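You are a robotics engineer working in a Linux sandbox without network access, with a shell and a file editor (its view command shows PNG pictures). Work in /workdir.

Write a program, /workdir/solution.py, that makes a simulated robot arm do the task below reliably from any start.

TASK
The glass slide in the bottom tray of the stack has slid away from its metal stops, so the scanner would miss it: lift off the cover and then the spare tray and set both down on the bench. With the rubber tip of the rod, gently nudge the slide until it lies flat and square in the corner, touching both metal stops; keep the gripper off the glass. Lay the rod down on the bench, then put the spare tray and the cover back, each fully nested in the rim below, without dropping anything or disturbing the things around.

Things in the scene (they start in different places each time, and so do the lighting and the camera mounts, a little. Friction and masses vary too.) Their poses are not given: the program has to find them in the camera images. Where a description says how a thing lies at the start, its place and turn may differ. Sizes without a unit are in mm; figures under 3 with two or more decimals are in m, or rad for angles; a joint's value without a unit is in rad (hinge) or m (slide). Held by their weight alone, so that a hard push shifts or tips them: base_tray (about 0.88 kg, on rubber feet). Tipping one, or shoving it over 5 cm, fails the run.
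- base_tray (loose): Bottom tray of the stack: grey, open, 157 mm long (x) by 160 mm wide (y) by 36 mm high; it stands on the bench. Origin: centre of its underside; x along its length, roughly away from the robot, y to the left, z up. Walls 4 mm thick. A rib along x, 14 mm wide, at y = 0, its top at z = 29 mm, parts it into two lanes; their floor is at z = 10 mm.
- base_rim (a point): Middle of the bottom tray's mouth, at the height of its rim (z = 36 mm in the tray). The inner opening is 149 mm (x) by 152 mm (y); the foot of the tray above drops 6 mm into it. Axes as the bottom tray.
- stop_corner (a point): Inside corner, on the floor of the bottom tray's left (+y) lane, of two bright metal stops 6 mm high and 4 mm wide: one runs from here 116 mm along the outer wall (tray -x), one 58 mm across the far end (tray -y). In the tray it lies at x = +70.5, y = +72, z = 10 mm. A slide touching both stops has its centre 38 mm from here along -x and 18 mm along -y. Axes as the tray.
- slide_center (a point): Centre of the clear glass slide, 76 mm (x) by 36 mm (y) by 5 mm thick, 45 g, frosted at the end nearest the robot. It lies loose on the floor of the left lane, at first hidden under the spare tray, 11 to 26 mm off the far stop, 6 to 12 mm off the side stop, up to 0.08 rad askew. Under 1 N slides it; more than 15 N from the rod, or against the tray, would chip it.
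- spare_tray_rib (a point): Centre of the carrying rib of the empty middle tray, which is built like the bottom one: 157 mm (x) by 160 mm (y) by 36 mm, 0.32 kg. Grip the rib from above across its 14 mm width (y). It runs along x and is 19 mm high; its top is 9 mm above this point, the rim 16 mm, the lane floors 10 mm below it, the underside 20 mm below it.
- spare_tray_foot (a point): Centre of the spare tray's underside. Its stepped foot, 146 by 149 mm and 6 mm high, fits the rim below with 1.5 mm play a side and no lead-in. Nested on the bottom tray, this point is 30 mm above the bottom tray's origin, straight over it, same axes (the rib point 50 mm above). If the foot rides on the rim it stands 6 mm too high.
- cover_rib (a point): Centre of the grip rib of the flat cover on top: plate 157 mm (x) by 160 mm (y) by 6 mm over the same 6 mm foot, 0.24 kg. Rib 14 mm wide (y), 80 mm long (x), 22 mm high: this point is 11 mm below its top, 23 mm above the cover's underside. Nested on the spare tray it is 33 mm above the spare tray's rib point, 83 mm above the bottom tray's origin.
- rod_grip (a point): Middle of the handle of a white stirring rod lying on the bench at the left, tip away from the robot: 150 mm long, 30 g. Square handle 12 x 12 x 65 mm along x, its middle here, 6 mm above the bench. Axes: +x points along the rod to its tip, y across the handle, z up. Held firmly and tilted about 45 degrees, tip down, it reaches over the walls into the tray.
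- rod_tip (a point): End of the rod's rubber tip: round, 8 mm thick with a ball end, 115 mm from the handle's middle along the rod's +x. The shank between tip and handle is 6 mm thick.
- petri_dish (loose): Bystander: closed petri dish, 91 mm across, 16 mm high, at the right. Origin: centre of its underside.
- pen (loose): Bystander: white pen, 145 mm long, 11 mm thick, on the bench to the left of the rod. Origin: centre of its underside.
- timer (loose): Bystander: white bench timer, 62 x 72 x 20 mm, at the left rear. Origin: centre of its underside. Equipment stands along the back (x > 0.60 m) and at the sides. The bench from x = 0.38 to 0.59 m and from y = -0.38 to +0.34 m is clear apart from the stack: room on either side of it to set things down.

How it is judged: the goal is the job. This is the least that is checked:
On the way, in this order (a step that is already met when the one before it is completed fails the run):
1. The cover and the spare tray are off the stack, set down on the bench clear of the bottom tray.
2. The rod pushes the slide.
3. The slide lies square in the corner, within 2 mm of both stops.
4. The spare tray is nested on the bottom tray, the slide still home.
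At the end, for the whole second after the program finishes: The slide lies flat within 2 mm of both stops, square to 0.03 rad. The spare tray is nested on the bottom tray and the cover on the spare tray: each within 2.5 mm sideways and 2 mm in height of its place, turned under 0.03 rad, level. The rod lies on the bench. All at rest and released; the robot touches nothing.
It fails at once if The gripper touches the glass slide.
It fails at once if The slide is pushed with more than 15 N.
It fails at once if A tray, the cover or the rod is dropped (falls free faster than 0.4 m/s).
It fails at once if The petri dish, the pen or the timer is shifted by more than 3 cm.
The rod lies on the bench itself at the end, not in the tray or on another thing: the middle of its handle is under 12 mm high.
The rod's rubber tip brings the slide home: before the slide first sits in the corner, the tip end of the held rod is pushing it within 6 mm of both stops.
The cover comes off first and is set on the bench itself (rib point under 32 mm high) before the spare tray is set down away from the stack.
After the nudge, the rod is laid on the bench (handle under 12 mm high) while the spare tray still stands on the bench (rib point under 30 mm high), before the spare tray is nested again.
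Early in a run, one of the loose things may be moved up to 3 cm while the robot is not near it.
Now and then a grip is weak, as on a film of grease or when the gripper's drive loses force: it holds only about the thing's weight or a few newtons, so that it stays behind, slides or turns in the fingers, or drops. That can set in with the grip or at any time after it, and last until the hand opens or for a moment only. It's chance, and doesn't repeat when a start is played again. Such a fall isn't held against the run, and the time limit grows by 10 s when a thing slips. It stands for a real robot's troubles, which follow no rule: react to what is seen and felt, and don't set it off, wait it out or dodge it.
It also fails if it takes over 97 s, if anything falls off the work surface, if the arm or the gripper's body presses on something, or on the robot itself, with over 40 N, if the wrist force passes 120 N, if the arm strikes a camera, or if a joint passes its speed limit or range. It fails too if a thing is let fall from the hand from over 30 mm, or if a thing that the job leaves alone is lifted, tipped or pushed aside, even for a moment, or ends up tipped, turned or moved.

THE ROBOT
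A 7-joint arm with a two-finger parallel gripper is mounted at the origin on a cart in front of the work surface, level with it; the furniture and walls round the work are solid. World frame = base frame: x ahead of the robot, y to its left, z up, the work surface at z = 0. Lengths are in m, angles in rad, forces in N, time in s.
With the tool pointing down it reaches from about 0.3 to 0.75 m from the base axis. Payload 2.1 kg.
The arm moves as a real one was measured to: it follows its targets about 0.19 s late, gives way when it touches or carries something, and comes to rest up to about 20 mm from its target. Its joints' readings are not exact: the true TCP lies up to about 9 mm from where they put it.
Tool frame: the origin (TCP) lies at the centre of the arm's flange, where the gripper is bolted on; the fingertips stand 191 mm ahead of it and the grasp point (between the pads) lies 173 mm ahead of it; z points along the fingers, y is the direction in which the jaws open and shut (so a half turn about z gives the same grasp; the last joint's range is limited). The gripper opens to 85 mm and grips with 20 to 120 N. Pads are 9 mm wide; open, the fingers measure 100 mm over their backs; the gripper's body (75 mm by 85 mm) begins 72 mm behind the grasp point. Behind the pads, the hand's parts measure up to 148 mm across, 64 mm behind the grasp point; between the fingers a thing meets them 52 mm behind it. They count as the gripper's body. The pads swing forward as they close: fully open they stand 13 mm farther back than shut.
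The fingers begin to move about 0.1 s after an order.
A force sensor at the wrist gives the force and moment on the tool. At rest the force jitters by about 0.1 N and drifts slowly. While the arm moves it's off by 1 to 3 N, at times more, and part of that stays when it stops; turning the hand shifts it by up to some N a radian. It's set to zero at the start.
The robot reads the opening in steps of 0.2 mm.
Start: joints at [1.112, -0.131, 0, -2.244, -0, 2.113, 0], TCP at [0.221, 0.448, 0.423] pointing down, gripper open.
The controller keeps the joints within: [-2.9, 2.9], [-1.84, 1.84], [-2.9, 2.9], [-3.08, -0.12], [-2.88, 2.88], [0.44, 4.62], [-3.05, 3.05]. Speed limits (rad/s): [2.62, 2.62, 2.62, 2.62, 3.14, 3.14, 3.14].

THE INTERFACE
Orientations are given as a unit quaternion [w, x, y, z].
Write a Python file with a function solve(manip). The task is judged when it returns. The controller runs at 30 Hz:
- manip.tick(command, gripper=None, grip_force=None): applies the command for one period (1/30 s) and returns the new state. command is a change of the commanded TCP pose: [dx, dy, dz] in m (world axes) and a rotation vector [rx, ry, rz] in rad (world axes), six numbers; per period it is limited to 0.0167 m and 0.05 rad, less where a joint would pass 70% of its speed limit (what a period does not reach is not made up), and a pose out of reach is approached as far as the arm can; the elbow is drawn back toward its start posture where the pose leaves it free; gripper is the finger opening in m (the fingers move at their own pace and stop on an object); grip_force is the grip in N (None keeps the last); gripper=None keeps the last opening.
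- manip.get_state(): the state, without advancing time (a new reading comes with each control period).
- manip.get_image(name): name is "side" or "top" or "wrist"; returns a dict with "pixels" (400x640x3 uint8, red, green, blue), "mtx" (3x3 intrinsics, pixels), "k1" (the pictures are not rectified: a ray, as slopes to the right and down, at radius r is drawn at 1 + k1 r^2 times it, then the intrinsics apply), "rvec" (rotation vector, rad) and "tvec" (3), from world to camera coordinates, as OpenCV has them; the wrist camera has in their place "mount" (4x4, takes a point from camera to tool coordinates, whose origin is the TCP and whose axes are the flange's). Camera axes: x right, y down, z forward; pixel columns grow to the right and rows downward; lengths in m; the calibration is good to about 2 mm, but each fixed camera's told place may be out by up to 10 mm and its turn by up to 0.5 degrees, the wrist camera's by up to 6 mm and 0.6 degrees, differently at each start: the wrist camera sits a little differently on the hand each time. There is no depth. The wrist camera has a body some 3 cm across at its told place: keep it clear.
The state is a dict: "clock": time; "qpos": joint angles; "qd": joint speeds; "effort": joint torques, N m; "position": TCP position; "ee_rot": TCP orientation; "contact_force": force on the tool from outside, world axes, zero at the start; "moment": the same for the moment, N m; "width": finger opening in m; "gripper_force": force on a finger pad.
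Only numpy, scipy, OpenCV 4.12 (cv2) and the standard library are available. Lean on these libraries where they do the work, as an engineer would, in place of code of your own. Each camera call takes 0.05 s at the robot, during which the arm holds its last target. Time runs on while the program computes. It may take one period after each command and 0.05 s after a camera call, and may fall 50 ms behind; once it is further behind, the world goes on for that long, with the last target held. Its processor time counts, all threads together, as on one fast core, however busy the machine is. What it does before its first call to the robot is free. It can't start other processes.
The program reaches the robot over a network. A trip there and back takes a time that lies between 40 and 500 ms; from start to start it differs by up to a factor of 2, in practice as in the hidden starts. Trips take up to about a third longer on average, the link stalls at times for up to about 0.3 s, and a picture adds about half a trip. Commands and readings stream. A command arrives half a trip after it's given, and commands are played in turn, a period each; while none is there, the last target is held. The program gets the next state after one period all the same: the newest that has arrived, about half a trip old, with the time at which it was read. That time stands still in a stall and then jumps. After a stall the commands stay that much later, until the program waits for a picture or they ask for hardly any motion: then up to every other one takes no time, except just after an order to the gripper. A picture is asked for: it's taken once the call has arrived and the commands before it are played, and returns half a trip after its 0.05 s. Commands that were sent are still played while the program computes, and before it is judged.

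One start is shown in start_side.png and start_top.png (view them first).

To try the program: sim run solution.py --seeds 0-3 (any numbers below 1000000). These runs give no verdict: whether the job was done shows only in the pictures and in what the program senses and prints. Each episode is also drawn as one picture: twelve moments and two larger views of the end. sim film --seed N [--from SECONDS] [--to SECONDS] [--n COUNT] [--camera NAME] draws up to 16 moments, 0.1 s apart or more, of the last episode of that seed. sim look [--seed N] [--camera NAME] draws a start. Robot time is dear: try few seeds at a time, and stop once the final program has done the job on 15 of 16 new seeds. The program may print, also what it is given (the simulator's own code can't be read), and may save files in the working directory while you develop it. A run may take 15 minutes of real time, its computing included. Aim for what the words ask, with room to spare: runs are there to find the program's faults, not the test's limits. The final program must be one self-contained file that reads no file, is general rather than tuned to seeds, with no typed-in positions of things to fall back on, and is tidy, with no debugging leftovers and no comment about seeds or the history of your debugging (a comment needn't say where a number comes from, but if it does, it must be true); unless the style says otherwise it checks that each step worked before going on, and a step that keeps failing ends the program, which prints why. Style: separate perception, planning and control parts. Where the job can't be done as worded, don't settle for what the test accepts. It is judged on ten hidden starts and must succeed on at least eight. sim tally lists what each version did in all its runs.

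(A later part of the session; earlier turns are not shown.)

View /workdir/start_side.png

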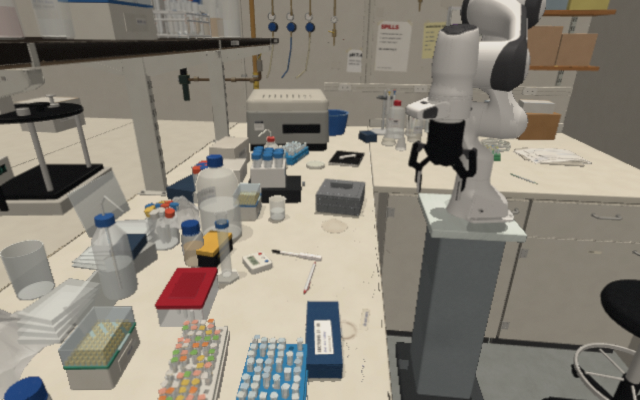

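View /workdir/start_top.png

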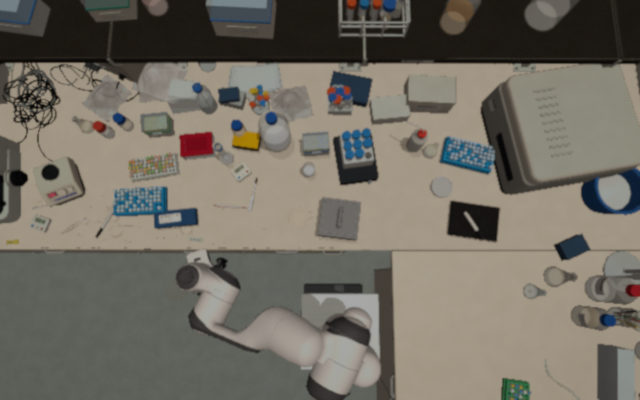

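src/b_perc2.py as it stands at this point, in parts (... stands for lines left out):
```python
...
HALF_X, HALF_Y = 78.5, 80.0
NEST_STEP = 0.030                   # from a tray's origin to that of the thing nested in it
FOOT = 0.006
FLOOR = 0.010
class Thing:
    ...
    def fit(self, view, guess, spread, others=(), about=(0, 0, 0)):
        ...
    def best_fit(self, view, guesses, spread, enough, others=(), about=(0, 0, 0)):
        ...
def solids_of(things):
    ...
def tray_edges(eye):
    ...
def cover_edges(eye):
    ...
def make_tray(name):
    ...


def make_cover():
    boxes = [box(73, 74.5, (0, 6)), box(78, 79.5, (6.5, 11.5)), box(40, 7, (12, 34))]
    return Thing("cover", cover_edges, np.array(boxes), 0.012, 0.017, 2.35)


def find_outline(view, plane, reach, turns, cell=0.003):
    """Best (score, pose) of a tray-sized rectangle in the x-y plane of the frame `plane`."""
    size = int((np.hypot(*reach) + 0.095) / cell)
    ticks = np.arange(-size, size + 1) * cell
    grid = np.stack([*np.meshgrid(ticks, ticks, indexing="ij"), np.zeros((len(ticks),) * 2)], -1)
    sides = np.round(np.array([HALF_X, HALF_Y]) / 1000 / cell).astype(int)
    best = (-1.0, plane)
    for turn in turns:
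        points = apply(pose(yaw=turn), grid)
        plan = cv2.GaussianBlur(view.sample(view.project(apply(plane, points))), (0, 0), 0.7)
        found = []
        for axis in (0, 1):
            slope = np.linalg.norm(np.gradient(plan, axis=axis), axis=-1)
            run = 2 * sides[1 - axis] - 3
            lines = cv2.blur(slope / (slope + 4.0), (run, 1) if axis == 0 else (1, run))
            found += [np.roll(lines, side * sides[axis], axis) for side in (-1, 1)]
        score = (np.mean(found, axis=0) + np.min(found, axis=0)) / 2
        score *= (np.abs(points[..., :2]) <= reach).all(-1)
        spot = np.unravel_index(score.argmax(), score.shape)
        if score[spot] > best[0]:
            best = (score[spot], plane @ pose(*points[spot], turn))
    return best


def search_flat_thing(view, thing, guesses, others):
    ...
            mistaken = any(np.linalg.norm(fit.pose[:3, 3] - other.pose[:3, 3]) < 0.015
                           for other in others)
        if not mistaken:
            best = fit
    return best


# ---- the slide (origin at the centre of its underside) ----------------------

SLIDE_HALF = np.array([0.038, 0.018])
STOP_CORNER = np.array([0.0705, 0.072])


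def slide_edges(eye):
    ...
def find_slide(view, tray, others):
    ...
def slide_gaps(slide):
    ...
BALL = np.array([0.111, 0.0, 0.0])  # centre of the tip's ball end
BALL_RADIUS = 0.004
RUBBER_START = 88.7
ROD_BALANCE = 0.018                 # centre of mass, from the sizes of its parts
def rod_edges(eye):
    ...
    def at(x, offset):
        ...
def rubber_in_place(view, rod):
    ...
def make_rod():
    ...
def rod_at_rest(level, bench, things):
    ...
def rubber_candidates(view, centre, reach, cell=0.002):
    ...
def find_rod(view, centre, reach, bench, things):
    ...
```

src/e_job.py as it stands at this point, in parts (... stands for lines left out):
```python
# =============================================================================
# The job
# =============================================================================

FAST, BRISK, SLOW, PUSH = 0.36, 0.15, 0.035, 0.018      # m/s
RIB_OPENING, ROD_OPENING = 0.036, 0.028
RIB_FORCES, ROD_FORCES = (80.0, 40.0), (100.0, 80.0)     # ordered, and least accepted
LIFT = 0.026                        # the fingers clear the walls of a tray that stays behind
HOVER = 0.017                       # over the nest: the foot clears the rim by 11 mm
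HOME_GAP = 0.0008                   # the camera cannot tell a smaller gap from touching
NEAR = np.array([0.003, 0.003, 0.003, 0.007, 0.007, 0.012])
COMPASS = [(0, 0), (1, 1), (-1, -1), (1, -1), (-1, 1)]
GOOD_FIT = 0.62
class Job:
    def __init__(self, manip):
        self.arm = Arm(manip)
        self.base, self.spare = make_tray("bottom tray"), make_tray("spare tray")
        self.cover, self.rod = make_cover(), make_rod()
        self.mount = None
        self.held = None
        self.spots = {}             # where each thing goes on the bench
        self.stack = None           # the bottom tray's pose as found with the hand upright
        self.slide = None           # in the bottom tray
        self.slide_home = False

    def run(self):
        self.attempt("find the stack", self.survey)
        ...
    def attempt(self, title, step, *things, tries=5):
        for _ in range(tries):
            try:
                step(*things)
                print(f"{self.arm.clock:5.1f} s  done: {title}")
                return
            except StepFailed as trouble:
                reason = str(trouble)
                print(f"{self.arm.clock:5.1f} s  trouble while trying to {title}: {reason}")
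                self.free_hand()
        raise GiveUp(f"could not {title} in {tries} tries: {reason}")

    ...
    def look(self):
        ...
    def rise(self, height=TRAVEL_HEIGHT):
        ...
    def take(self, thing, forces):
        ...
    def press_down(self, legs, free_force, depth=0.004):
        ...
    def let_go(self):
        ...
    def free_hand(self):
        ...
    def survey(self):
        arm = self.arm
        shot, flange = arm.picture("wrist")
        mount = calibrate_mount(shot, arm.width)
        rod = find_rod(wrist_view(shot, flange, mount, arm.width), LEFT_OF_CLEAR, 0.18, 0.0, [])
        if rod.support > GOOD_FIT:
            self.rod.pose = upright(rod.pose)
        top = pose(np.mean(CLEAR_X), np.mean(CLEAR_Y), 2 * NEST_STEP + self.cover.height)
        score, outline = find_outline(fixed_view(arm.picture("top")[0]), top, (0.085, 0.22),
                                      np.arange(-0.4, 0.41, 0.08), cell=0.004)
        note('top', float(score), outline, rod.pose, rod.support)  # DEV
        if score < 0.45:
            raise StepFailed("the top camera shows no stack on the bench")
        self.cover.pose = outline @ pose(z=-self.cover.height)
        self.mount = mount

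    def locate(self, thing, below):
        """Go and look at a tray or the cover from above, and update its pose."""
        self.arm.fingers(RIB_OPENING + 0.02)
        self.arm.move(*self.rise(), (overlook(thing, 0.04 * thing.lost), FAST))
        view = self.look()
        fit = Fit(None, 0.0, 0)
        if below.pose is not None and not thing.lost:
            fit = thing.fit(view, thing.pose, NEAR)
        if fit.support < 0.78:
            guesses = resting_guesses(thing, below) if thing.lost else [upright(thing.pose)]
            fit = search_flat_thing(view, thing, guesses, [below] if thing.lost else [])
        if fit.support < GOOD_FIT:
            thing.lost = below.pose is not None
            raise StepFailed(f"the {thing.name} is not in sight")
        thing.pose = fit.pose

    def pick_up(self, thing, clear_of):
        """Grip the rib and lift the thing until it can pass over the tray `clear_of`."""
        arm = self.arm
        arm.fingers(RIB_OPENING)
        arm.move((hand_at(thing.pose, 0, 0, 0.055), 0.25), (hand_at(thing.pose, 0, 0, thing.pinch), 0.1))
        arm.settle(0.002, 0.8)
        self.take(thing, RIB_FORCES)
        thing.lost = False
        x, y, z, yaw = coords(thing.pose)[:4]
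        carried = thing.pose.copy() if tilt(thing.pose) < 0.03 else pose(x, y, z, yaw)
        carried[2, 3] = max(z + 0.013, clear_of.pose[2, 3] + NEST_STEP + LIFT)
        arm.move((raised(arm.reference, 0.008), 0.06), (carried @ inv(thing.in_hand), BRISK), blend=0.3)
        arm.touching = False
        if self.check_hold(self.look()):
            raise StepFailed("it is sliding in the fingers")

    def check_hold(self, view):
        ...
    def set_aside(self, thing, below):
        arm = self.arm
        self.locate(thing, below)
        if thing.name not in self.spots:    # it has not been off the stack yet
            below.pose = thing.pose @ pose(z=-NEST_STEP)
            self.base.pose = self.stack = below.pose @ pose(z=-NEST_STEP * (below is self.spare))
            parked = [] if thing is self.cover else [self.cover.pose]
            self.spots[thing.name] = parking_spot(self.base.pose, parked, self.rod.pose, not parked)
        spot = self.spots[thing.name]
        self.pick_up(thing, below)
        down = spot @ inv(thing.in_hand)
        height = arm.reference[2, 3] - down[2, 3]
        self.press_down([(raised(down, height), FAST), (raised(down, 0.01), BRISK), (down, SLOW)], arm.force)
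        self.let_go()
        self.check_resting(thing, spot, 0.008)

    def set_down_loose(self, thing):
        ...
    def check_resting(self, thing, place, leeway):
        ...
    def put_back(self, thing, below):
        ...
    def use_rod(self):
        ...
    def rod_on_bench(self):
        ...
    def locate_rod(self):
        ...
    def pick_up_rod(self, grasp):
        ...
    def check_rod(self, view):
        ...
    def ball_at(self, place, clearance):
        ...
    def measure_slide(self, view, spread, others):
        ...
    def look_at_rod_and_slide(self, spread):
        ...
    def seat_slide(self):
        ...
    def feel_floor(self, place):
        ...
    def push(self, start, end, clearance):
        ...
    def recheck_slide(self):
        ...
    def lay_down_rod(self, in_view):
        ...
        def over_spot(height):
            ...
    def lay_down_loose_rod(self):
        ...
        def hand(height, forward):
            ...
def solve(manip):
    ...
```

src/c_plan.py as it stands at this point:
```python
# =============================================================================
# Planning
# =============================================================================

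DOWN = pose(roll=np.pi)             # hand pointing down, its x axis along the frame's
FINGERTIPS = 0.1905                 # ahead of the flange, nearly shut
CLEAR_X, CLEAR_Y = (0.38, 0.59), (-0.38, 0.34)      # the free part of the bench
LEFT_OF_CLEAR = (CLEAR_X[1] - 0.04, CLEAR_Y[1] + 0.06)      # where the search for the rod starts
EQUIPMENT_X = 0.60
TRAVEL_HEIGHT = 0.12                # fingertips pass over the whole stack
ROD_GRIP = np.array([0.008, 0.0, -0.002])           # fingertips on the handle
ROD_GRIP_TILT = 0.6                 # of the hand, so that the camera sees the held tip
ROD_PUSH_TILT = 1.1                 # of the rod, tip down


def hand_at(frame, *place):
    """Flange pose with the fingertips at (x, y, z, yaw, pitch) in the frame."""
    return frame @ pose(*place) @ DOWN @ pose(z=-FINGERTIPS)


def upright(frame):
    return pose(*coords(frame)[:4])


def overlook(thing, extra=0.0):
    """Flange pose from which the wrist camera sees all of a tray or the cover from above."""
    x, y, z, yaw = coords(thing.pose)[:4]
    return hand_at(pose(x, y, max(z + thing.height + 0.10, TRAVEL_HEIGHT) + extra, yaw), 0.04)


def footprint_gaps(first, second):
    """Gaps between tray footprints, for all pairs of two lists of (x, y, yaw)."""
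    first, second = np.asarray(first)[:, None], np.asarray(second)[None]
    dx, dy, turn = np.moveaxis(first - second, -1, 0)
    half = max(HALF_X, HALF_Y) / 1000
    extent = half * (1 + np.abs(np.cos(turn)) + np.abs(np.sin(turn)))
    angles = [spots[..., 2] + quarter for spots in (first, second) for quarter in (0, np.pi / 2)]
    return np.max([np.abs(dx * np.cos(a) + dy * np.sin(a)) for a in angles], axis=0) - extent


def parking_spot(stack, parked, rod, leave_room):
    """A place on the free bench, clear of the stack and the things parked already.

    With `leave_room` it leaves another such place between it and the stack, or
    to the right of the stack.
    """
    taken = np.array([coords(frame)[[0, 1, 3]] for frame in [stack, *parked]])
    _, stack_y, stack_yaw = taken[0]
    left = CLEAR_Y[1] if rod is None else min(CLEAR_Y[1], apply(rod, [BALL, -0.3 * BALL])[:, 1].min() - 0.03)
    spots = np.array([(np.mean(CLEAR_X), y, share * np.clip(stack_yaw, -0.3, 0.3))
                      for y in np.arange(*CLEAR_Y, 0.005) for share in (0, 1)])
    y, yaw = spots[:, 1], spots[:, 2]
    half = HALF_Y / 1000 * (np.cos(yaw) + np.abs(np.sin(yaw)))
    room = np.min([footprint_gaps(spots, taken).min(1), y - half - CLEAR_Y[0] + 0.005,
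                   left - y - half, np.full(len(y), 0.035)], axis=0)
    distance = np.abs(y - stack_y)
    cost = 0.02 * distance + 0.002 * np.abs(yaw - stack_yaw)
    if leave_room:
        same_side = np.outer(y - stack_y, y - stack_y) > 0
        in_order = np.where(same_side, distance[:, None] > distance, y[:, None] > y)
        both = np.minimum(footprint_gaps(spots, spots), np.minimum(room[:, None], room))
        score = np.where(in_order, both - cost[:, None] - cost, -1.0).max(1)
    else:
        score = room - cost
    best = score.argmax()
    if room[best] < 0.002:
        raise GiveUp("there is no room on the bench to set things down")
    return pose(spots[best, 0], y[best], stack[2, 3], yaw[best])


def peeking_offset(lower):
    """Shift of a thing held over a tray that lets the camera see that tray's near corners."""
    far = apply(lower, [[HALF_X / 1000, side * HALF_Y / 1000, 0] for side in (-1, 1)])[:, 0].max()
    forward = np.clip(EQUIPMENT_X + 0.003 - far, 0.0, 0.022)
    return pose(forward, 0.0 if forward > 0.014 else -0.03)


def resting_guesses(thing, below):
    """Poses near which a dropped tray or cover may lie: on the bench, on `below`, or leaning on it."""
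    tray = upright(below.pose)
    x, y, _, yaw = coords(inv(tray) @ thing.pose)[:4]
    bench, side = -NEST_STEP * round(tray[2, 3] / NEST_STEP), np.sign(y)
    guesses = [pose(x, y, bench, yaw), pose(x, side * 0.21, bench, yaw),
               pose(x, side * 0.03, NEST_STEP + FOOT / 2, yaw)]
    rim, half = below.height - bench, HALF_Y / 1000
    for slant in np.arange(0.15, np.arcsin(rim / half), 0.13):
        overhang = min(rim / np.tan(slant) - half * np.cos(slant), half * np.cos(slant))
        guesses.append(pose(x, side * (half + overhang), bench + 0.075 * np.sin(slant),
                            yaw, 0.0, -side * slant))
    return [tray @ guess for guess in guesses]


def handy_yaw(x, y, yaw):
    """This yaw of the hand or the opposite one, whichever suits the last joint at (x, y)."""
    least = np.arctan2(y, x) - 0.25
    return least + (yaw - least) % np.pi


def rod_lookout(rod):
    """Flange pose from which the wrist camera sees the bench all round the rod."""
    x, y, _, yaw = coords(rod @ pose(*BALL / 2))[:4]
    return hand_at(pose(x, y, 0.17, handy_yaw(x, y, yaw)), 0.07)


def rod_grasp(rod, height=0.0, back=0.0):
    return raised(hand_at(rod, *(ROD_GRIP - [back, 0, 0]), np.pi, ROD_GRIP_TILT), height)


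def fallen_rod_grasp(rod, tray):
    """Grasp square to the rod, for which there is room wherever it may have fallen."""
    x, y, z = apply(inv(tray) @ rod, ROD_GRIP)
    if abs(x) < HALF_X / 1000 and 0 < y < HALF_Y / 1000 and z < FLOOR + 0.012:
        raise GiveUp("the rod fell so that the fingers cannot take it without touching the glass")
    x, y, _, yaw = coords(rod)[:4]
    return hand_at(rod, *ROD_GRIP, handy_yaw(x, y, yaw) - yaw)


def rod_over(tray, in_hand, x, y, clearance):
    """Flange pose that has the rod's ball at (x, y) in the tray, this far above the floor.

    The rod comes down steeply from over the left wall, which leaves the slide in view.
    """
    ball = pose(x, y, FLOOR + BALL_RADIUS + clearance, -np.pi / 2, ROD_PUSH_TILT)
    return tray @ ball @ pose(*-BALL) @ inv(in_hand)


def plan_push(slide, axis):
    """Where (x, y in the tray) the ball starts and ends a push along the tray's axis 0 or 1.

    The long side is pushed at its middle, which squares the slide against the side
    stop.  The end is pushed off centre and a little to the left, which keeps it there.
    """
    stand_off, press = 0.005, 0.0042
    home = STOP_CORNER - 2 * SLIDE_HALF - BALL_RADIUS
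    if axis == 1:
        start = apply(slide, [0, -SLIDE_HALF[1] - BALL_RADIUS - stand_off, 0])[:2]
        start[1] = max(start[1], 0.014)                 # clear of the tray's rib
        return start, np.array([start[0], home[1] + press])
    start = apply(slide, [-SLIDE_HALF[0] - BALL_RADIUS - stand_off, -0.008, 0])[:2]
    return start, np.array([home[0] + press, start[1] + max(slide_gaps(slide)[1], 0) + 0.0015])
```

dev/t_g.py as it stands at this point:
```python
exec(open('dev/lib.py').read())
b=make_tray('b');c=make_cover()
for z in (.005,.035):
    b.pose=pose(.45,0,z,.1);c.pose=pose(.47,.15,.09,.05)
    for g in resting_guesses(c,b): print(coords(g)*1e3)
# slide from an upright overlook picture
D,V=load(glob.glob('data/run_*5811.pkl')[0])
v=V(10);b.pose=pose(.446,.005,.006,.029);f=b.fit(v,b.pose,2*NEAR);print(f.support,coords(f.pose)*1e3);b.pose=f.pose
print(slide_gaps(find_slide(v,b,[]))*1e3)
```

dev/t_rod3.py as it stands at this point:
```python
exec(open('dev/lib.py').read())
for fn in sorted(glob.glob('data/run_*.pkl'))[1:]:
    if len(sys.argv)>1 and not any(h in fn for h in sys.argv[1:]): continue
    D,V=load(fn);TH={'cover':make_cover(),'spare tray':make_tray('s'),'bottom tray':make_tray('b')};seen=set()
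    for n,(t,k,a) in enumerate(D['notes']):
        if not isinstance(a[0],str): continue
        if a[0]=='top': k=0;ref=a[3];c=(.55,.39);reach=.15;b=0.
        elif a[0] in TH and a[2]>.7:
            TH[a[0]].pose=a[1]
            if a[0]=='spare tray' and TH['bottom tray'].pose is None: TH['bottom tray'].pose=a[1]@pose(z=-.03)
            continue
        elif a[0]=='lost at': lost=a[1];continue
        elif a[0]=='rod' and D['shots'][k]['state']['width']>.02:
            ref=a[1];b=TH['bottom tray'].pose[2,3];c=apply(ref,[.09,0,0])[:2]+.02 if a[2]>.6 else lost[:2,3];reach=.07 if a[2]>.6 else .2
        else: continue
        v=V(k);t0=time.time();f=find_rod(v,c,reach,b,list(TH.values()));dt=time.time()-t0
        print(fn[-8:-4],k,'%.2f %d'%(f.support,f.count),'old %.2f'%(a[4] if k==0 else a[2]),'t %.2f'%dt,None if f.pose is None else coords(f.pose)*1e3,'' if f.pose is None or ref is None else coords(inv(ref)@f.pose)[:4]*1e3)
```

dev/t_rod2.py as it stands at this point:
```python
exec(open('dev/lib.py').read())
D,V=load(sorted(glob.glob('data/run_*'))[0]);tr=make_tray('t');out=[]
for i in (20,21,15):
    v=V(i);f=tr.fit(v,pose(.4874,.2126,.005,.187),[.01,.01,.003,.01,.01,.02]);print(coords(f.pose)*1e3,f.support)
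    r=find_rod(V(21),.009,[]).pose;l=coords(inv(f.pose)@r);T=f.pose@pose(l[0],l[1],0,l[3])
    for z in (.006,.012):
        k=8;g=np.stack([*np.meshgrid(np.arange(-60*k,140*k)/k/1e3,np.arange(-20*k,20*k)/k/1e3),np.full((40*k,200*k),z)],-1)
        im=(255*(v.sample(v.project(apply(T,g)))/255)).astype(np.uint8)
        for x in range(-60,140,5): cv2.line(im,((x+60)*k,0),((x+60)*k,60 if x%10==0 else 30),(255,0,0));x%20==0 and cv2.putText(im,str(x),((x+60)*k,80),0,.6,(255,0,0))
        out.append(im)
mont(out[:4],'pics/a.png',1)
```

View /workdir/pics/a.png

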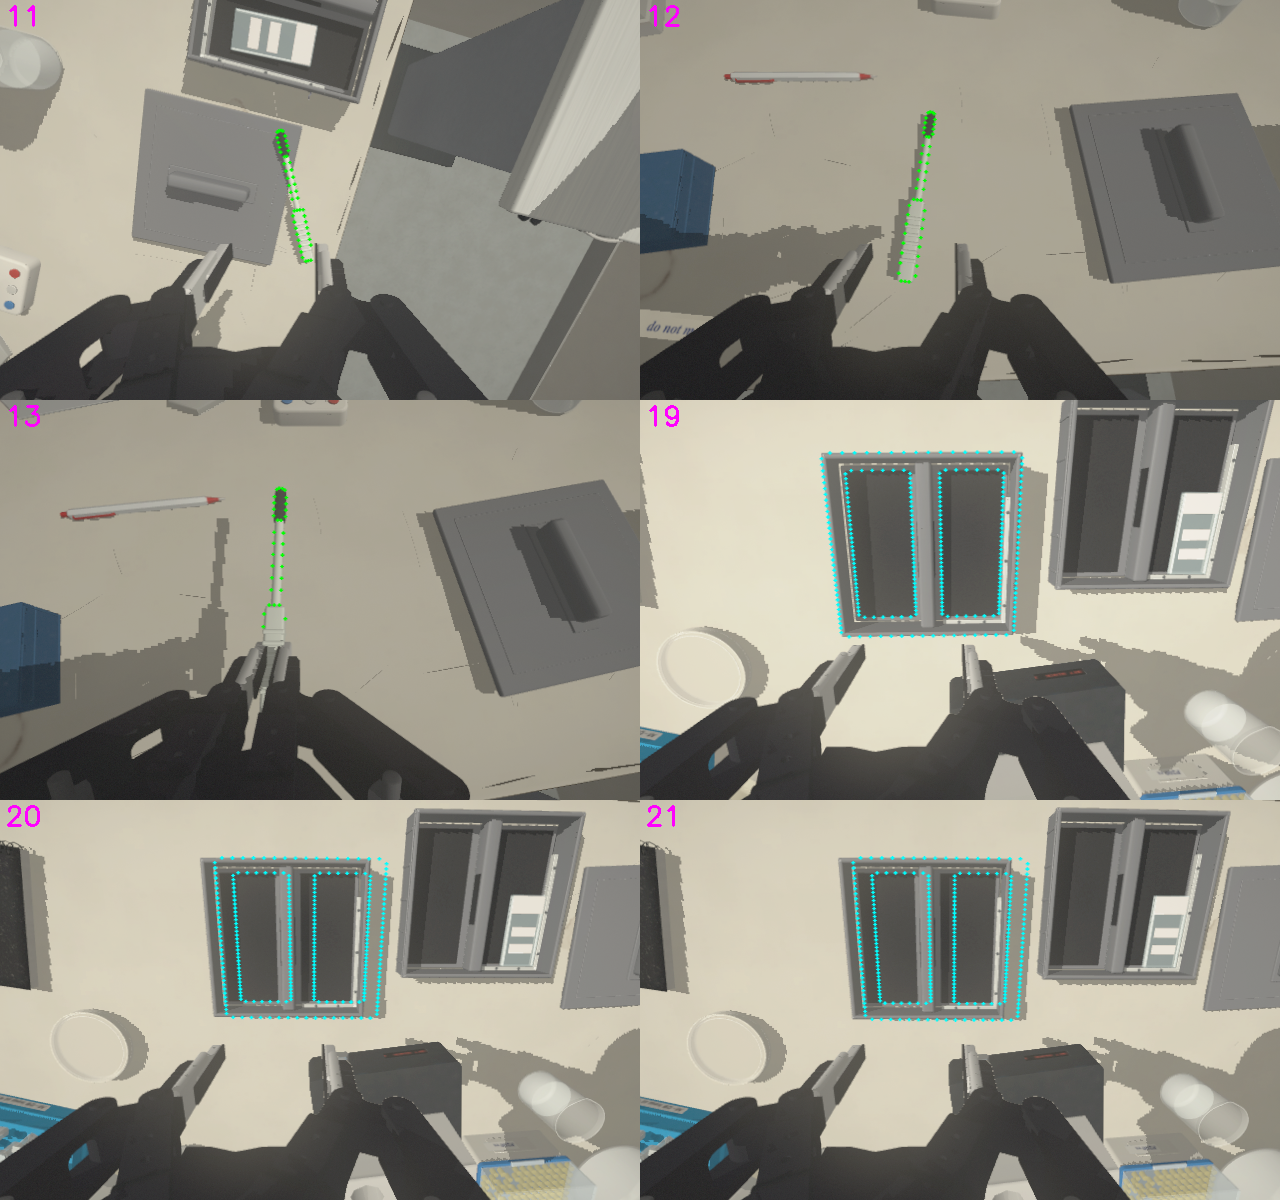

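```bash
cd /workdir && python3 - <<'E'
p='/workdir/src/b_perc2.py';s=open(p).read()
old=s[s.index('def find_outline'):s.index('# ---- the slide')]
s=s.replace(old,'''def find_outlines(view, plane, reach, turns, cell=0.003):
    """The best (score, pose) pairs of a tray-sized rectangle in the x-y plane of a frame."""
    size = int((np.hypot(*reach) + 0.095) / cell)
    ticks = np.arange(-size, size + 1) * cell
    grid = np.stack([*np.meshgrid(ticks, ticks, indexing="ij"), np.zeros((len(ticks),) * 2)], -1)
    sides = np.round(np.array([HALF_X, HALF_Y]) / 1000 / cell).astype(int)
    peaks = []
    for turn in turns:
        points = apply(pose(yaw=turn), grid)
        plan = cv2.GaussianBlur(view.sample(view.project(apply(plane, points))), (0, 0), 0.7)
        found = []
        for axis in (0, 1):
            slope = np.linalg.norm(np.gradient(plan, axis=axis), axis=-1)
            run = 2 * sides[1 - axis] - 3
            lines = cv2.blur(slope / (slope + 4.0), (run, 1) if axis == 0 else (1, run))
            found += [np.roll(lines, side * sides[axis], axis) for side in (-1, 1)]
        score = (np.mean(found, axis=0) + np.min(found, axis=0)) / 2
        score *= (np.abs(points[..., :2]) <= reach).all(-1)
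        best = (score > 0.7 * score.max()) & (score == cv2.dilate(score, np.ones((3, 3))))
        peaks += [(value, *point, turn) for value, point in zip(score[best], points[best])]
    distinct = []
    for peak in sorted(peaks, reverse=True)[:60]:
        if all(np.hypot(peak[1] - other[1], peak[2] - other[2]) > 0.007 for other in distinct):
            distinct.append(peak)
    return [(value, plane @ pose(*place)) for value, *place in distinct]


def is_another_thing(view, thing, frame, others):
    """Trays and cover have the same outline: tell them apart by their insides and places."""
    tray = make_tray("tray")
    if thing.height < tray.height:
        as_tray = frame @ pose(z=thing.height - tray.height)
        return tray.fit(view, as_tray, [0.001] * 3 + [0.005] * 3).support > 0.6
    return any(is_near(frame, other.pose, 0.015, np.inf) for other in others)


def search_flat_thing(view, thing, guesses, others):
    """Best fit of a tray or the cover within some centimetres of any of the guessed poses."""
    best, slant = Fit(None, 0.0, 0), 0.006 if len(guesses) == 1 else 0.04
    for guess in guesses:
        outlines = find_outlines(view, guess @ pose(z=thing.height), (0.06, 0.06),
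                                 np.arange(-0.3, 0.31, 0.06))
        for _, outline_pose in outlines[:4]:
            fit = thing.fit(view, outline_pose @ pose(z=-thing.height),
                            [0.003, 0.003, 0.005, slant, slant, 0.03])
            if (fit.support > best.support and fit.count >= 30
                    and not is_another_thing(view, thing, fit.pose, others)):
                best = fit
            if best.support > 0.82:
                return best
    return best


''')
open(p,'w').write(s)
p='/workdir/src/e_job.py';s=open(p).read()
old=s[s.index('        score, outline = find_outline('):s.index('        self.mount = mount')]
s=s.replace(old,'''        outlines = find_outlines(fixed_view(arm.picture("top")[0]), top, (0.085, 0.22),
                                 np.arange(-0.4, 0.41, 0.08), cell=0.004)
        score, lid = outlines[0] if outlines else (0.0, None)
        note('top', float(score), lid, rod.pose, rod.support)  # DEV
        if score < 0.45:
            raise StepFailed("the top camera shows no stack on the bench")
        self.cover.pose = lid @ pose(z=-self.cover.height)
''')
old=s[s.index('    def locate(self'):s.index('    def pick_up(')]
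s=s.replace(old,'''    def locate(self, thing, below):
        """Go and look at a tray or the cover from above, and update its pose."""
        self.arm.fingers(RIB_OPENING + 0.02)
        self.arm.move(*self.rise(), (overlook(thing, self.failures), FAST))
        view = self.look()
        fit = Fit(None, 0.0, 0)
        if below.pose is not None:
            fit = thing.fit(view, thing.pose, NEAR * ([1.5, 1.5, 2, 4, 4, 2] if thing.lost else 1))
        if fit.support < (0.85 if thing.lost else 0.78):
            guesses = resting_guesses(thing, below) if thing.lost else [upright(thing.pose)]
            found = search_flat_thing(view, thing, guesses, [below] if thing.lost else [])
            fit = max(fit, found, key=lambda option: option.support)
        if fit.support < GOOD_FIT:
            thing.lost = below.pose is not None
            raise StepFailed(f"the {thing.name} is not in sight")
        thing.pose = fit.pose

''')
s=s.replace('''        for _ in range(tries):
            try:''','''        for self.failures in range(tries):
            try:''')
s=s.replace('''        self.slide_home = False

    def run''','''        self.slide_home = False
        self.failures = 0           # of the step under way

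    def run''')
s=s.replace("RIB_OPENING, ROD_OPENING = 0.036, 0.028","RIB_OPENING, ROD_OPENING = 0.036, 0.026")
open(p,'w').write(s)
p='/workdir/src/c_plan.py';s=open(p).read()
old=s[s.index('def overlook'):s.index('def footprint_gaps')]
s=s.replace(old,'''def overlook(thing, variant=0):
    """Flange pose from which the wrist camera sees all of a tray or the cover from above."""
    x, y, z, yaw = coords(thing.pose)[:4]
    aside, higher = [(0.0, 0.0), (0.0, 0.02), (-0.04, 0.04), (0.04, 0.03)][variant % 4]
    return hand_at(pose(x, y, max(z + thing.height + 0.10, TRAVEL_HEIGHT) + higher, yaw), 0.04, aside)


''')
open(p,'w').write(s)
E
cat > dev/t_search.py <<'E'
exec(open('dev/lib.py').read())
# search every overlook picture from guesses up to 4 cm off
rng=np.random.default_rng(1)
for fn in sorted(glob.glob('data/run_*.pkl'))[1:]:
    D,V=load(fn);TH={'cover':make_cover(),'spare tray':make_tray('s')};P={}
    for t,k,a in D['notes']:
        if isinstance(a[0],str) and a[0] in TH and D['shots'][k]['state']['width']>.045:
            if k not in P or a[2]>P[k][2]: P[k]=a
    for k,a in P.items():
        v=V(k);o=[];t0=time.time()
        if tilt(a[1])>.05: continue
        for r in range(3):
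            g=upright(a[1])@pose(*rng.uniform(-.035,.035,2),rng.normal()*.004,rng.normal()*.08)
            f=search_flat_thing(v,TH[a[0]],[g],[]);o.append(np.r_[coords(inv(a[1])@f.pose)[:4]*1e3,f.support])
        o=np.array(o)
        if (np.abs(o[:,:4])>[2,2,4,15]).any() or o[:,4].min()<.78: print(fn[-15:-4],k,a[0],'%.2f'%a[2],'t %.2f'%((time.time()-t0)/3),*o)
E
python3 dev/t_search.py; sim tally | tail -8; grep -E "cover|spare|lost|INJ|grip" out/22.txt | sed -n 1,60p | cut -c1-130
```

```text
222524_5811 21 spare tray 0.57 t 0.28 [ -0.84  14.9  -20.44   5.06   0.77] [ -0.85  14.9  -20.45   5.05   0.77] [ -0.52  15.06 -18.87   0.79   0.76]
version 6, dev/run.py: 4 runs, on seeds 12-15; peak wrist force 11 N, highest fall 0 mm, largest shift of a thing to be left alone 0 mm
version 7, dev/f_21.py: 1 runs, on seeds 21; peak wrist force 7 N, highest fall 14 mm, largest shift of a thing to be left alone 0 mm
version 8, dev/f_20.py: 1 runs, on seeds 20; peak wrist force 13 N, highest fall 34 mm, largest shift of a thing to be left alone 0 mm
version 9, dev/f_20.py: 1 runs, on seeds 20; peak wrist force 11 N, highest fall 30 mm, largest shift of a thing to be left alone 0 mm
version 10, dev/f_22.py: 1 runs, on seeds 22; peak wrist force 7 N, highest fall 10 mm, largest shift of a thing to be left alone 0 mm
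version 11, dev/f_23.py: 1 runs, on seeds 23; peak wrist force 8 N, highest fall 9 mm, largest shift of a thing to be left alone 0 mm
version 12, dev/f_21.py: 1 runs, on seeds 21; peak wrist force 12 N, highest fall 30 mm, largest shift of a thing to be left alone 0 mm
The program as it stands hasn't run.
    2.8 #2 cover [ 499.1 -124.5   66.3   80.6   -3.4   -0.4] 0.919 55
    4.6 #2 grip 9.815 79.861 [-0.32 -0.68 -0.14 -1.44  0.31 -1.73]
    5.6 #3 cover [ 500.4 -124.2   93.2   87.1   -5.2   -0.5] 0.759 39
    5.8 #3 INJECT set_aside cover 0.032
      6.3 s  trouble while trying to set the cover aside: the grip is weak
    6.5 #3 lost at [495.8  20.3  97.4  53.2 -11.3   1.4]
    8.3 #4 cover [530.1 -20.8   9.9  66.4 -15.2  -7.8] 0.323 62
    8.3 #4 cover [464.7 115.9   5.  166.1  -7.1   8.3] 0.203 62
    8.3 #4 cover [498.8 -64.7  72.5  64.2  -5.3  52.6] 0.837 62
    8.3 #4 cover [ 530.1  -18.4   12.6   42.3   17.2 -223.7] 0.383 62
    8.3 #4 cover [ 531.3  -21.1   53.4   83.6  -29.9 -274.5] 0.316 62
    8.3 #4 cover [ 500.8  -27.9   60.1  -85.4  -77.8 -456.6] 0.311 62
    8.3 #4 cover [ 505.6  -33.2   74.6   55.4  -95.7 -548.4] 0.344 62
    8.3 #4 cover [ 498.5  -57.7   78.4   61.9   -0.7 -689.9] 0.509 62
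    8.3 #4 cover [ 504.4  -53.8   88.5   62.6   -3.4 -759.1] 0.516 62
    8.3 #4 cover [ 497.5  -48.2   76.1   78.2  114.9 -928.9] 0.4 60
    11.1 #4 grip 9.513 80.429 [ 0.57 -0.3  -0.42 -0.79 -0.34 -1.33]
    11.8 #5 cover [497.  -65.8  90.8  71.3  -1.4  -1.9] 0.777 40
    14.8 #6 cover [485.9 224.7   5.6   2.7  -9.8   0.1] 0.977 39
     14.8 s  done: set the cover aside
    16.7 #7 spare tray [ 499.7 -124.5   36.6   80.1   -3.4  -10.8] 0.944 260
    18.6 #7 grip 9.513 81.055 [ 0.15 -0.92 -0.03 -1.05 -1.   -2.03]
    19.5 #8 spare tray [ 501.1 -123.5   66.7   85.9   -5.   -12.5] 0.906 161
    19.7 #8 INJECT set_aside spare tray 0.033
     20.1 s  trouble while trying to set the spare tray aside: the grip is weak
    20.2 #8 lost at [493.5  10.   65.2  84.1  -8.4  -0.6]
    22.0 #9 spare tray [ 492.7  -17.6   30.3   76.2   -8.3 -136.8] 0.688 260
    22.0 #9 spare tray [486.4  61.9  10.1  76.2   1.9 -31.5] 0.448 260
    22.0 #9 spare tray [499.6 -27.7  60.6  76.9  -1.7 159.3] 0.56 226
    22.0 #9 spare tray [ 493.1  -18.9   31.3   78.4   -9.  -371.1] 0.911 260
    22.0 #9 spare tray [ 493.8  -31.6   38.7   76.2    4.4 -360.3] 0.536 260
    22.0 #9 spare tray [ 493.1  -18.9   31.6   78.2   -7.8 -378.4] 0.917 260
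    24.8 #9 grip 9.966 79.68 [-0.06 -0.93  0.73  1.17  0.73  0.85]
    25.8 #10 spare tray [495.  -20.9  65.6  78.3   5.3   2.9] 0.89 158
    27.8 #11 spare tray [486.4  45.6   5.1  80.6  -7.4  -8.9] 0.935 178
     27.8 s  done: set the spare tray aside
    33.5 #12 grip 5.436 101.511 [-0.39 -0.08 -0.51 -0.54  1.76  0.8 ]
    56.4 #19 spare tray [486.4  41.5   5.8  76.9  -9.3 -12.7] 0.942 260
    58.3 #19 grip 9.362 81.792 [-1.35 -0.31 -1.22 -0.01  2.75 -1.05]
    59.2 #20 spare tray [489.6  42.   65.7  83.6 -12.7 -11.4] 0.912 162
    60.4 #21 spare tray [ 519.2 -124.6   53.3   82.1   -3.1  -10.8] 0.92 162
    63.2 #22 spare tray [ 499.7 -123.5   35.8   84.9   -3.5  -12.8] 0.969 184
     63.2 s  done: nest the spare tray
    65.2 #23 cover [487.8 219.6   5.8  -3.5 -10.8   0.1] 0.926 62
    66.9 #23 grip 9.664 80.713 [ 0.1  -0.68 -1.22  0.66  0.57 -0.05]
    68.1 #24 cover [487.3 220.1  93.7   1.5 -11.1  -0.8] 0.967 39
    69.8 #25 cover [ 517.6 -121.7   82.5   87.7   -2.1   -8.2] 0.905 39
    69.8 #25 spare tray [ 499.8 -124.5   36.5   84.9   -3.9  -10.7] 0.975 42
    73.2 #26 cover [ 498.3 -124.7   66.    84.2   -4.   -11.5] 0.863 39
     73.2 s  done: nest the cover
```

```bash
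cd /workdir && cat > dev/t_plan.py <<'E'
exec(open('dev/lib.py').read())
out=[];seen=set()
for fn in sorted(glob.glob('data/run_*.pkl'))[1:]:
    h=fn.split('_')[-1]
    if h in seen: continue
    seen.add(h);D=pickle.load(open(fn,'rb'));v=fixed_view(D['shots'][1])
    xs=np.arange(.70,.28,-.002);ys=np.arange(.62,-.62,-.002)
    g=np.stack([*np.meshgrid(xs,ys,indexing='ij'),np.full((len(xs),len(ys)),.008)],-1)
    im=np.clip(v.sample(v.project(g))*1.2,0,255).astype(np.uint8).copy()
    cv2.rectangle(im,(int((.62-.34)/.002),int((.7-.59)/.002)),(int((.62+.38)/.002),int((.7-.38)/.002)),(255,0,0),1);cv2.putText(im,h,(5,20),0,.6,(255,0,255),2);out.append(im)
mont(out,'pics/a.png',3)
E
python3 dev/t_plan.py
```

View /workdir/pics/a.png

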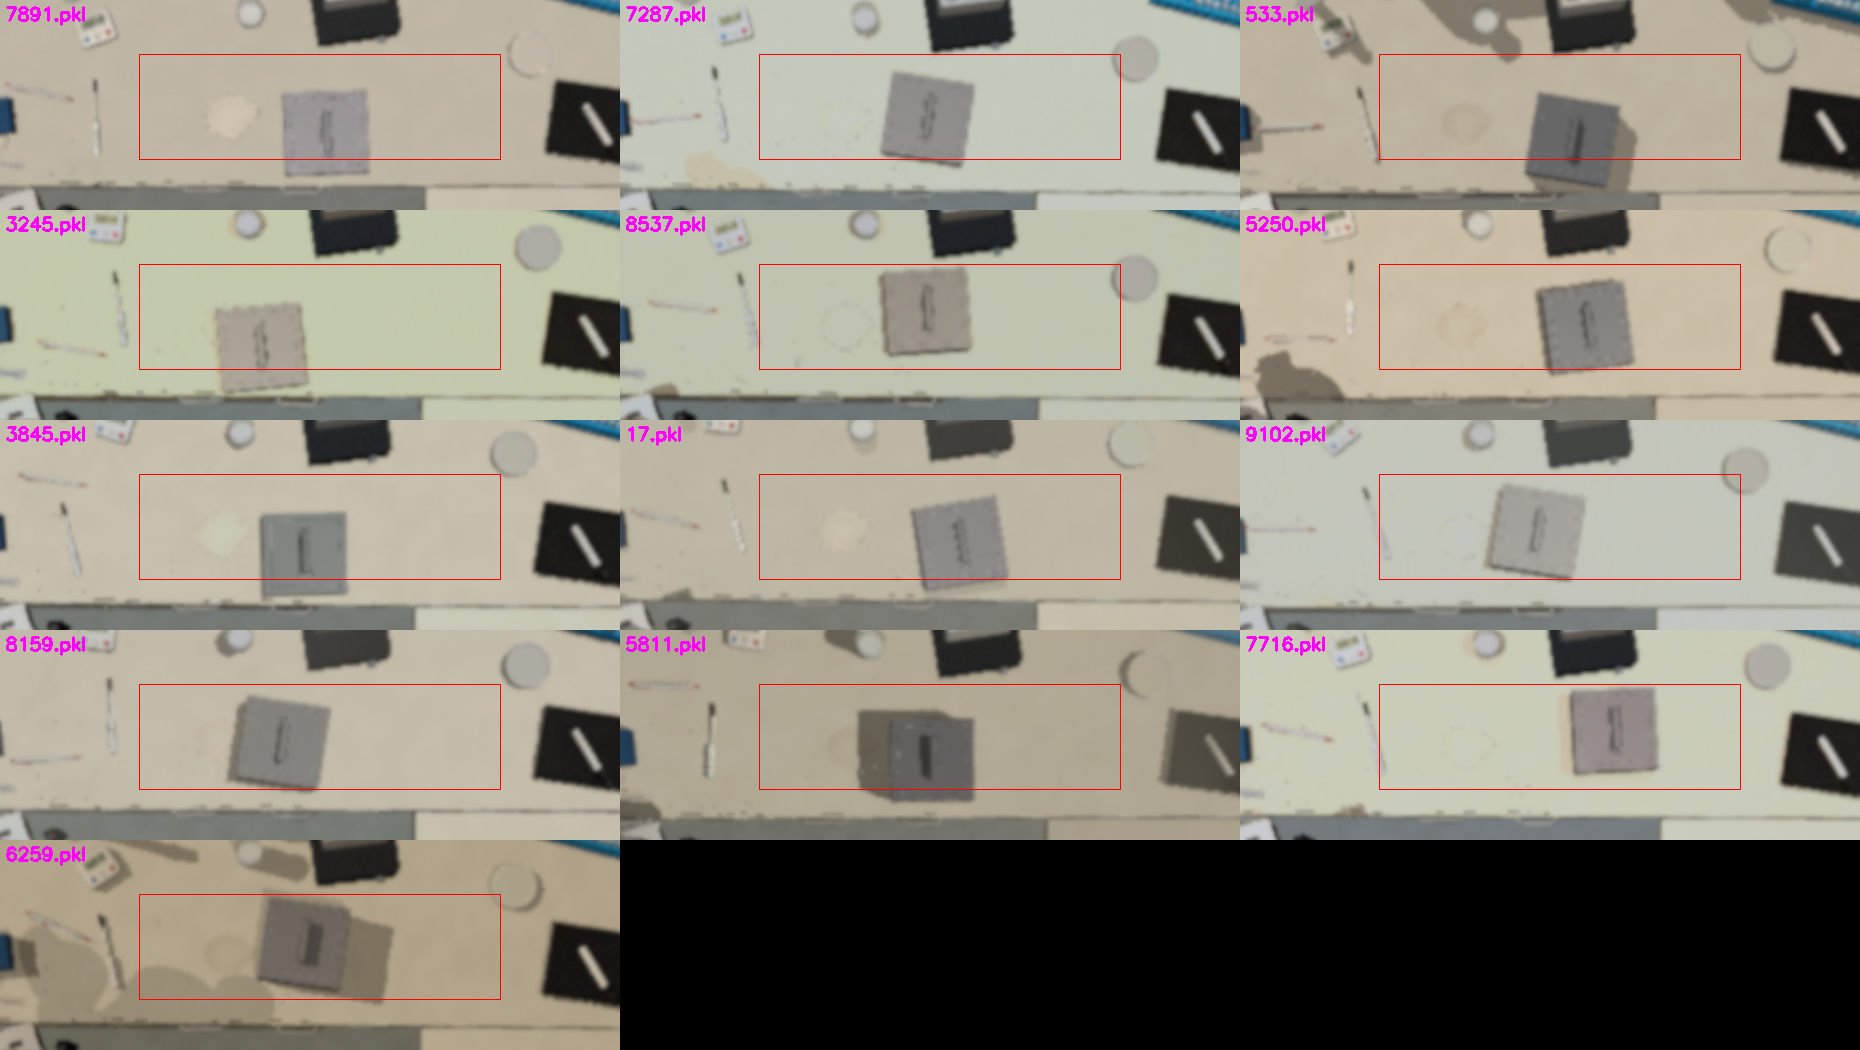

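```bash
cd /workdir && python3 - <<'E'
p='/workdir/src/c_plan.py';s=open(p).read()
old=s[s.index('def parking_spot'):s.index('def peeking_offset')]
s=s.replace(old,'''def parking_spot(stack, parked, rod):
    """A place on the free bench, clear of the stack, of the rod and of a thing parked already.

    The first thing parked leaves another such place between itself and the stack, or
    to the right of the stack.  Room is counted in shares of the margins wished for.
    """
    from_stack, between, at_right, at_left = 0.035, 0.01, 0.025, 0.008
    _, stack_y, stack_yaw = stack_place = coords(stack)[[0, 1, 3]]
    left = CLEAR_Y[1]
    if rod is not None:             # the fingers need room beside it
        left = min(left, apply(rod, [BALL, -0.3 * BALL])[:, 1].min() - 0.025)
    spots = np.array([(CLEAR_X[0] + HALF_X / 1000, y, share * np.clip(stack_yaw, -0.3, 0.3))
                      for y in np.arange(*CLEAR_Y, 0.004) for share in (0, 0.5, 1)])
    y, yaw = spots[:, 1], spots[:, 2]
    half = HALF_Y / 1000 * (np.cos(yaw) + np.abs(np.sin(yaw)))
    room = np.min([footprint_gaps(spots, [stack_place])[:, 0] / from_stack, np.ones(len(y)),
                   (y - half - CLEAR_Y[0]) / at_right, (left - y - half) / at_left], axis=0)
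    distance = np.abs(y - stack_y)
    cost = 0.5 * distance + 0.05 * np.abs(yaw - stack_yaw)
    if parked is None:
        same_side = np.outer(y - stack_y, y - stack_y) > 0
        in_order = np.where(same_side, distance[:, None] > distance, y[:, None] > y)
        both = np.minimum(footprint_gaps(spots, spots) / between, np.minimum(room[:, None], room))
        score = np.where(in_order, both - cost[:, None] - cost, -np.inf).max(1)
    else:
        room = np.minimum(room, footprint_gaps(spots, [coords(parked)[[0, 1, 3]]])[:, 0] / between)
        score = room - cost
    best = score.argmax()
    if room[best] < 0.1:
        raise GiveUp("there is no room on the bench to set things down")
    return pose(*spots[best, :2], stack[2, 3], yaw[best])


''')
open(p,'w').write(s)
p='/workdir/src/e_job.py';s=open(p).read()
s=s.replace('''            parked = [] if thing is self.cover else [self.cover.pose]
            self.spots[thing.name] = parking_spot(self.base.pose, parked, self.rod.pose, not parked)
''','''            parked = None if thing is self.cover else self.cover.pose
            self.spots[thing.name] = parking_spot(self.stack, parked, self.rod.pose)
''')
open(p,'w').write(s)
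E
cat > dev/t_park.py <<'E'
exec(open('dev/lib.py').read())
rod=pose(.44,.35,0,.2)
for y in np.arange(-.14,.141,.02):
  for x,yaw in ((.45,0),(.42,.25),(.51,.25),(.51,-.25)):
    s=pose(x,y,.005,yaw);t=time.time()
    try:
        a=parking_spot(s,None,rod);dt=time.time()-t;b=parking_spot(s,a,rod);c=lambda f:[coords(f)[[0,1,3]]]
        print('%.2f %.2f %5.2f'%(y,x,yaw),'cover %.3f %5.2f spare %.3f %5.2f'%(*c(a)[0][1:],*c(b)[0][1:]),'gaps',np.array([footprint_gaps(c(p),c(q))[0,0] for p,q in((a,s),(b,s),(a,b))])*1e3,'t %.3f'%dt)
    except GiveUp: print(y,x,yaw,'NO ROOM')
E
python3 dev/t_park.py
```

```text
-0.14 0.45  0.00 cover 0.228  0.00 spare 0.056  0.00 gaps [208.  36.  12.] t 0.145
-0.14 0.42  0.25 cover 0.232  0.00 spare 0.064  0.00 gaps [194.69  26.69   8.  ] t 0.053
-0.14 0.51  0.25 cover 0.232  0.00 spare 0.044  0.25 gaps [195.87  31.02  10.69] t 0.055
-0.14 0.51 -0.25 cover 0.232  0.00 spare 0.064  0.00 gaps [194.69  26.69   8.  ] t 0.055
-0.12 0.45  0.00 cover 0.232  0.00 spare 0.064  0.00 gaps [192.  24.   8.] t 0.050
-0.12 0.42  0.25 cover 0.232  0.00 spare 0.068  0.00 gaps [174.69  10.69   4.  ] t 0.050
-0.12 0.51  0.25 cover 0.224  0.12 spare 0.048  0.25 gaps [178.39  15.52   5.28] t 0.054
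-0.12 0.51 -0.25 cover 0.232  0.00 spare 0.068  0.00 gaps [174.69  10.69   4.  ] t 0.045
-0.10 0.45  0.00 cover 0.084  0.00 spare -0.284  0.00 gaps [ 24.  24. 208.] t 0.044
-0.10 0.42  0.25 cover 0.092  0.25 spare -0.272  0.25 gaps [ 16.51  16.18 192.68] t 0.052
-0.10 0.51  0.25 cover 0.064  0.25 spare -0.292  0.00 gaps [ 11.64  14.69 178.69] t 0.052
-0.10 0.51 -0.25 cover 0.096 -0.25 spare -0.288  0.00 gaps [ 17.17  17.59 206.69] t 0.052
-0.08 0.45  0.00 cover 0.116  0.00 spare -0.276  0.00 gaps [ 36.  36. 232.] t 0.046
-0.08 0.42  0.25 cover 0.124  0.25 spare -0.264  0.25 gaps [ 28.13  27.8  215.94] t 0.049
-0.08 0.51  0.25 cover 0.096  0.25 spare -0.280  0.00 gaps [ 23.27  22.69 198.69] t 0.047
-0.08 0.51 -0.25 cover 0.128 -0.25 spare -0.280  0.00 gaps [ 28.79  29.22 230.69] t 0.046
-0.06 0.45  0.00 cover 0.136  0.00 spare -0.256  0.00 gaps [ 36.  36. 232.] t 0.045
-0.06 0.42  0.25 cover 0.152  0.25 spare -0.252  0.25 gaps [ 35.88  35.56 231.44] t 0.046
-0.06 0.51  0.25 cover 0.128  0.25 spare -0.272  0.00 gaps [ 34.9   34.69 222.69] t 0.052
-0.06 0.51 -0.25 cover 0.156 -0.25 spare -0.252 -0.25 gaps [ 36.54  38.77 235.32] t 0.051
-0.04 0.45  0.00 cover 0.156  0.00 spare -0.236  0.00 gaps [ 36.  36. 232.] t 0.049
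-0.04 0.42  0.25 cover 0.172  0.25 spare -0.232  0.25 gaps [ 35.88  35.56 231.44] t 0.052
-0.04 0.51  0.25 cover 0.152  0.25 spare -0.256  0.25 gaps [ 38.77  36.54 235.32] t 0.051
-0.04 0.51 -0.25 cover 0.176 -0.25 spare -0.232 -0.25 gaps [ 36.54  38.77 235.32] t 0.052
-0.02 0.45  0.00 cover 0.176  0.00 spare -0.216  0.00 gaps [ 36.  36. 232.] t 0.054
-0.02 0.42  0.25 cover 0.192  0.25 spare -0.212  0.25 gaps [ 35.88  35.56 231.44] t 0.053
-0.02 0.51  0.25 cover 0.172  0.25 spare -0.236  0.25 gaps [ 38.77  36.54 235.32] t 0.049
-0.02 0.51 -0.25 cover 0.196 -0.25 spare -0.212 -0.25 gaps [ 36.54  38.77 235.32] t 0.050
0.00 0.45  0.00 cover 0.196  0.00 spare -0.196  0.00 gaps [ 36.  36. 232.] t 0.054
0.00 0.42  0.25 cover 0.212  0.25 spare -0.192  0.25 gaps [ 35.88  35.56 231.44] t 0.049
0.00 0.51  0.25 cover 0.192  0.25 spare -0.216  0.25 gaps [ 38.77  36.54 235.32] t 0.050
0.00 0.51 -0.25 cover 0.216 -0.12 spare -0.192 -0.25 gaps [ 38.54  38.77 235.47] t 0.052
0.02 0.45  0.00 cover 0.216  0.00 spare -0.176  0.00 gaps [ 36.  36. 232.] t 0.052
0.02 0.42  0.25 cover 0.228  0.00 spare -0.172  0.25 gaps [ 30.69  35.56 222.69] t 0.068
0.02 0.51  0.25 cover 0.212  0.25 spare -0.196  0.25 gaps [ 38.77  36.54 235.32] t 0.063
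0.02 0.51 -0.25 cover 0.228  0.00 spare -0.172 -0.25 gaps [ 30.69  38.77 222.69] t 0.064
0.04 0.45  0.00 cover 0.228  0.00 spare -0.156  0.00 gaps [ 28.  36. 224.] t 0.061
0.04 0.42  0.25 cover 0.232  0.00 spare -0.152  0.25 gaps [ 14.69  35.56 206.69] t 0.060
0.04 0.51  0.25 cover 0.216  0.25 spare -0.176  0.25 gaps [ 23.27  36.54 219.81] t 0.058
0.04 0.51 -0.25 cover 0.232  0.00 spare -0.152 -0.25 gaps [ 14.69  38.77 206.69] t 0.067
0.06 0.45  0.00 cover -0.288  0.00 spare -0.120  0.00 gaps [188.  20.   8.] t 0.062
0.06 0.42  0.25 cover -0.292  0.00 spare -0.128  0.00 gaps [174.69  14.38   4.  ] t 0.061
0.06 0.51  0.25 cover -0.292  0.00 spare -0.128  0.00 gaps [174.69  10.69   4.  ] t 0.073
0.06 0.51 -0.25 cover -0.288  0.00 spare -0.124  0.00 gaps [172.62  13.72   4.  ] t 0.074
0.08 0.45  0.00 cover -0.276  0.00 spare -0.108  0.00 gaps [196.  28.   8.] t 0.071
0.08 0.42  0.25 cover -0.284  0.00 spare -0.100  0.25 gaps [186.69  23.93   6.69] t 0.073
0.08 0.51  0.25 cover -0.284  0.00 spare -0.116  0.00 gaps [186.69  18.69   8.  ] t 0.073
0.08 0.51 -0.25 cover -0.280  0.00 spare -0.096 -0.25 gaps [184.24  23.27   6.69] t 0.076
0.10 0.45  0.00 cover -0.268  0.00 spare -0.096  0.00 gaps [208.  36.  12.] t 0.070
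0.10 0.42  0.25 cover -0.268  0.12 spare -0.088  0.25 gaps [200.58  31.68   9.25] t 0.074
0.10 0.51  0.25 cover -0.276  0.00 spare -0.108  0.00 gaps [198.69  30.69   8.  ] t 0.069
0.10 0.51 -0.25 cover -0.276  0.00 spare -0.088 -0.25 gaps [199.75  34.9   10.69] t 0.039
0.12 0.45  0.00 cover -0.248  0.00 spare -0.076  0.00 gaps [208.  36.  12.] t 0.046
0.12 0.42  0.25 cover -0.248  0.25 spare -0.072  0.25 gaps [206.08  35.56  10.53] t 0.042
0.12 0.51  0.25 cover -0.264  0.12 spare -0.092  0.12 gaps [205.23  34.58  10.66] t 0.041
0.12 0.51 -0.25 cover -0.244 -0.25 spare -0.068 -0.25 gaps [205.43  34.9   10.53] t 0.042
0.14 0.45  0.00 cover -0.228  0.00 spare -0.056  0.00 gaps [208.  36.  12.] t 0.040
0.14 0.42  0.25 cover -0.228  0.25 spare -0.052  0.25 gaps [206.08  35.56  10.53] t 0.040
0.14 0.51  0.25 cover -0.252  0.25 spare -0.076  0.25 gaps [207.07  36.54  10.53] t 0.042
0.14 0.51 -0.25 cover -0.224 -0.25 spare -0.048 -0.25 gaps [205.43  34.9   10.53] t 0.039
```

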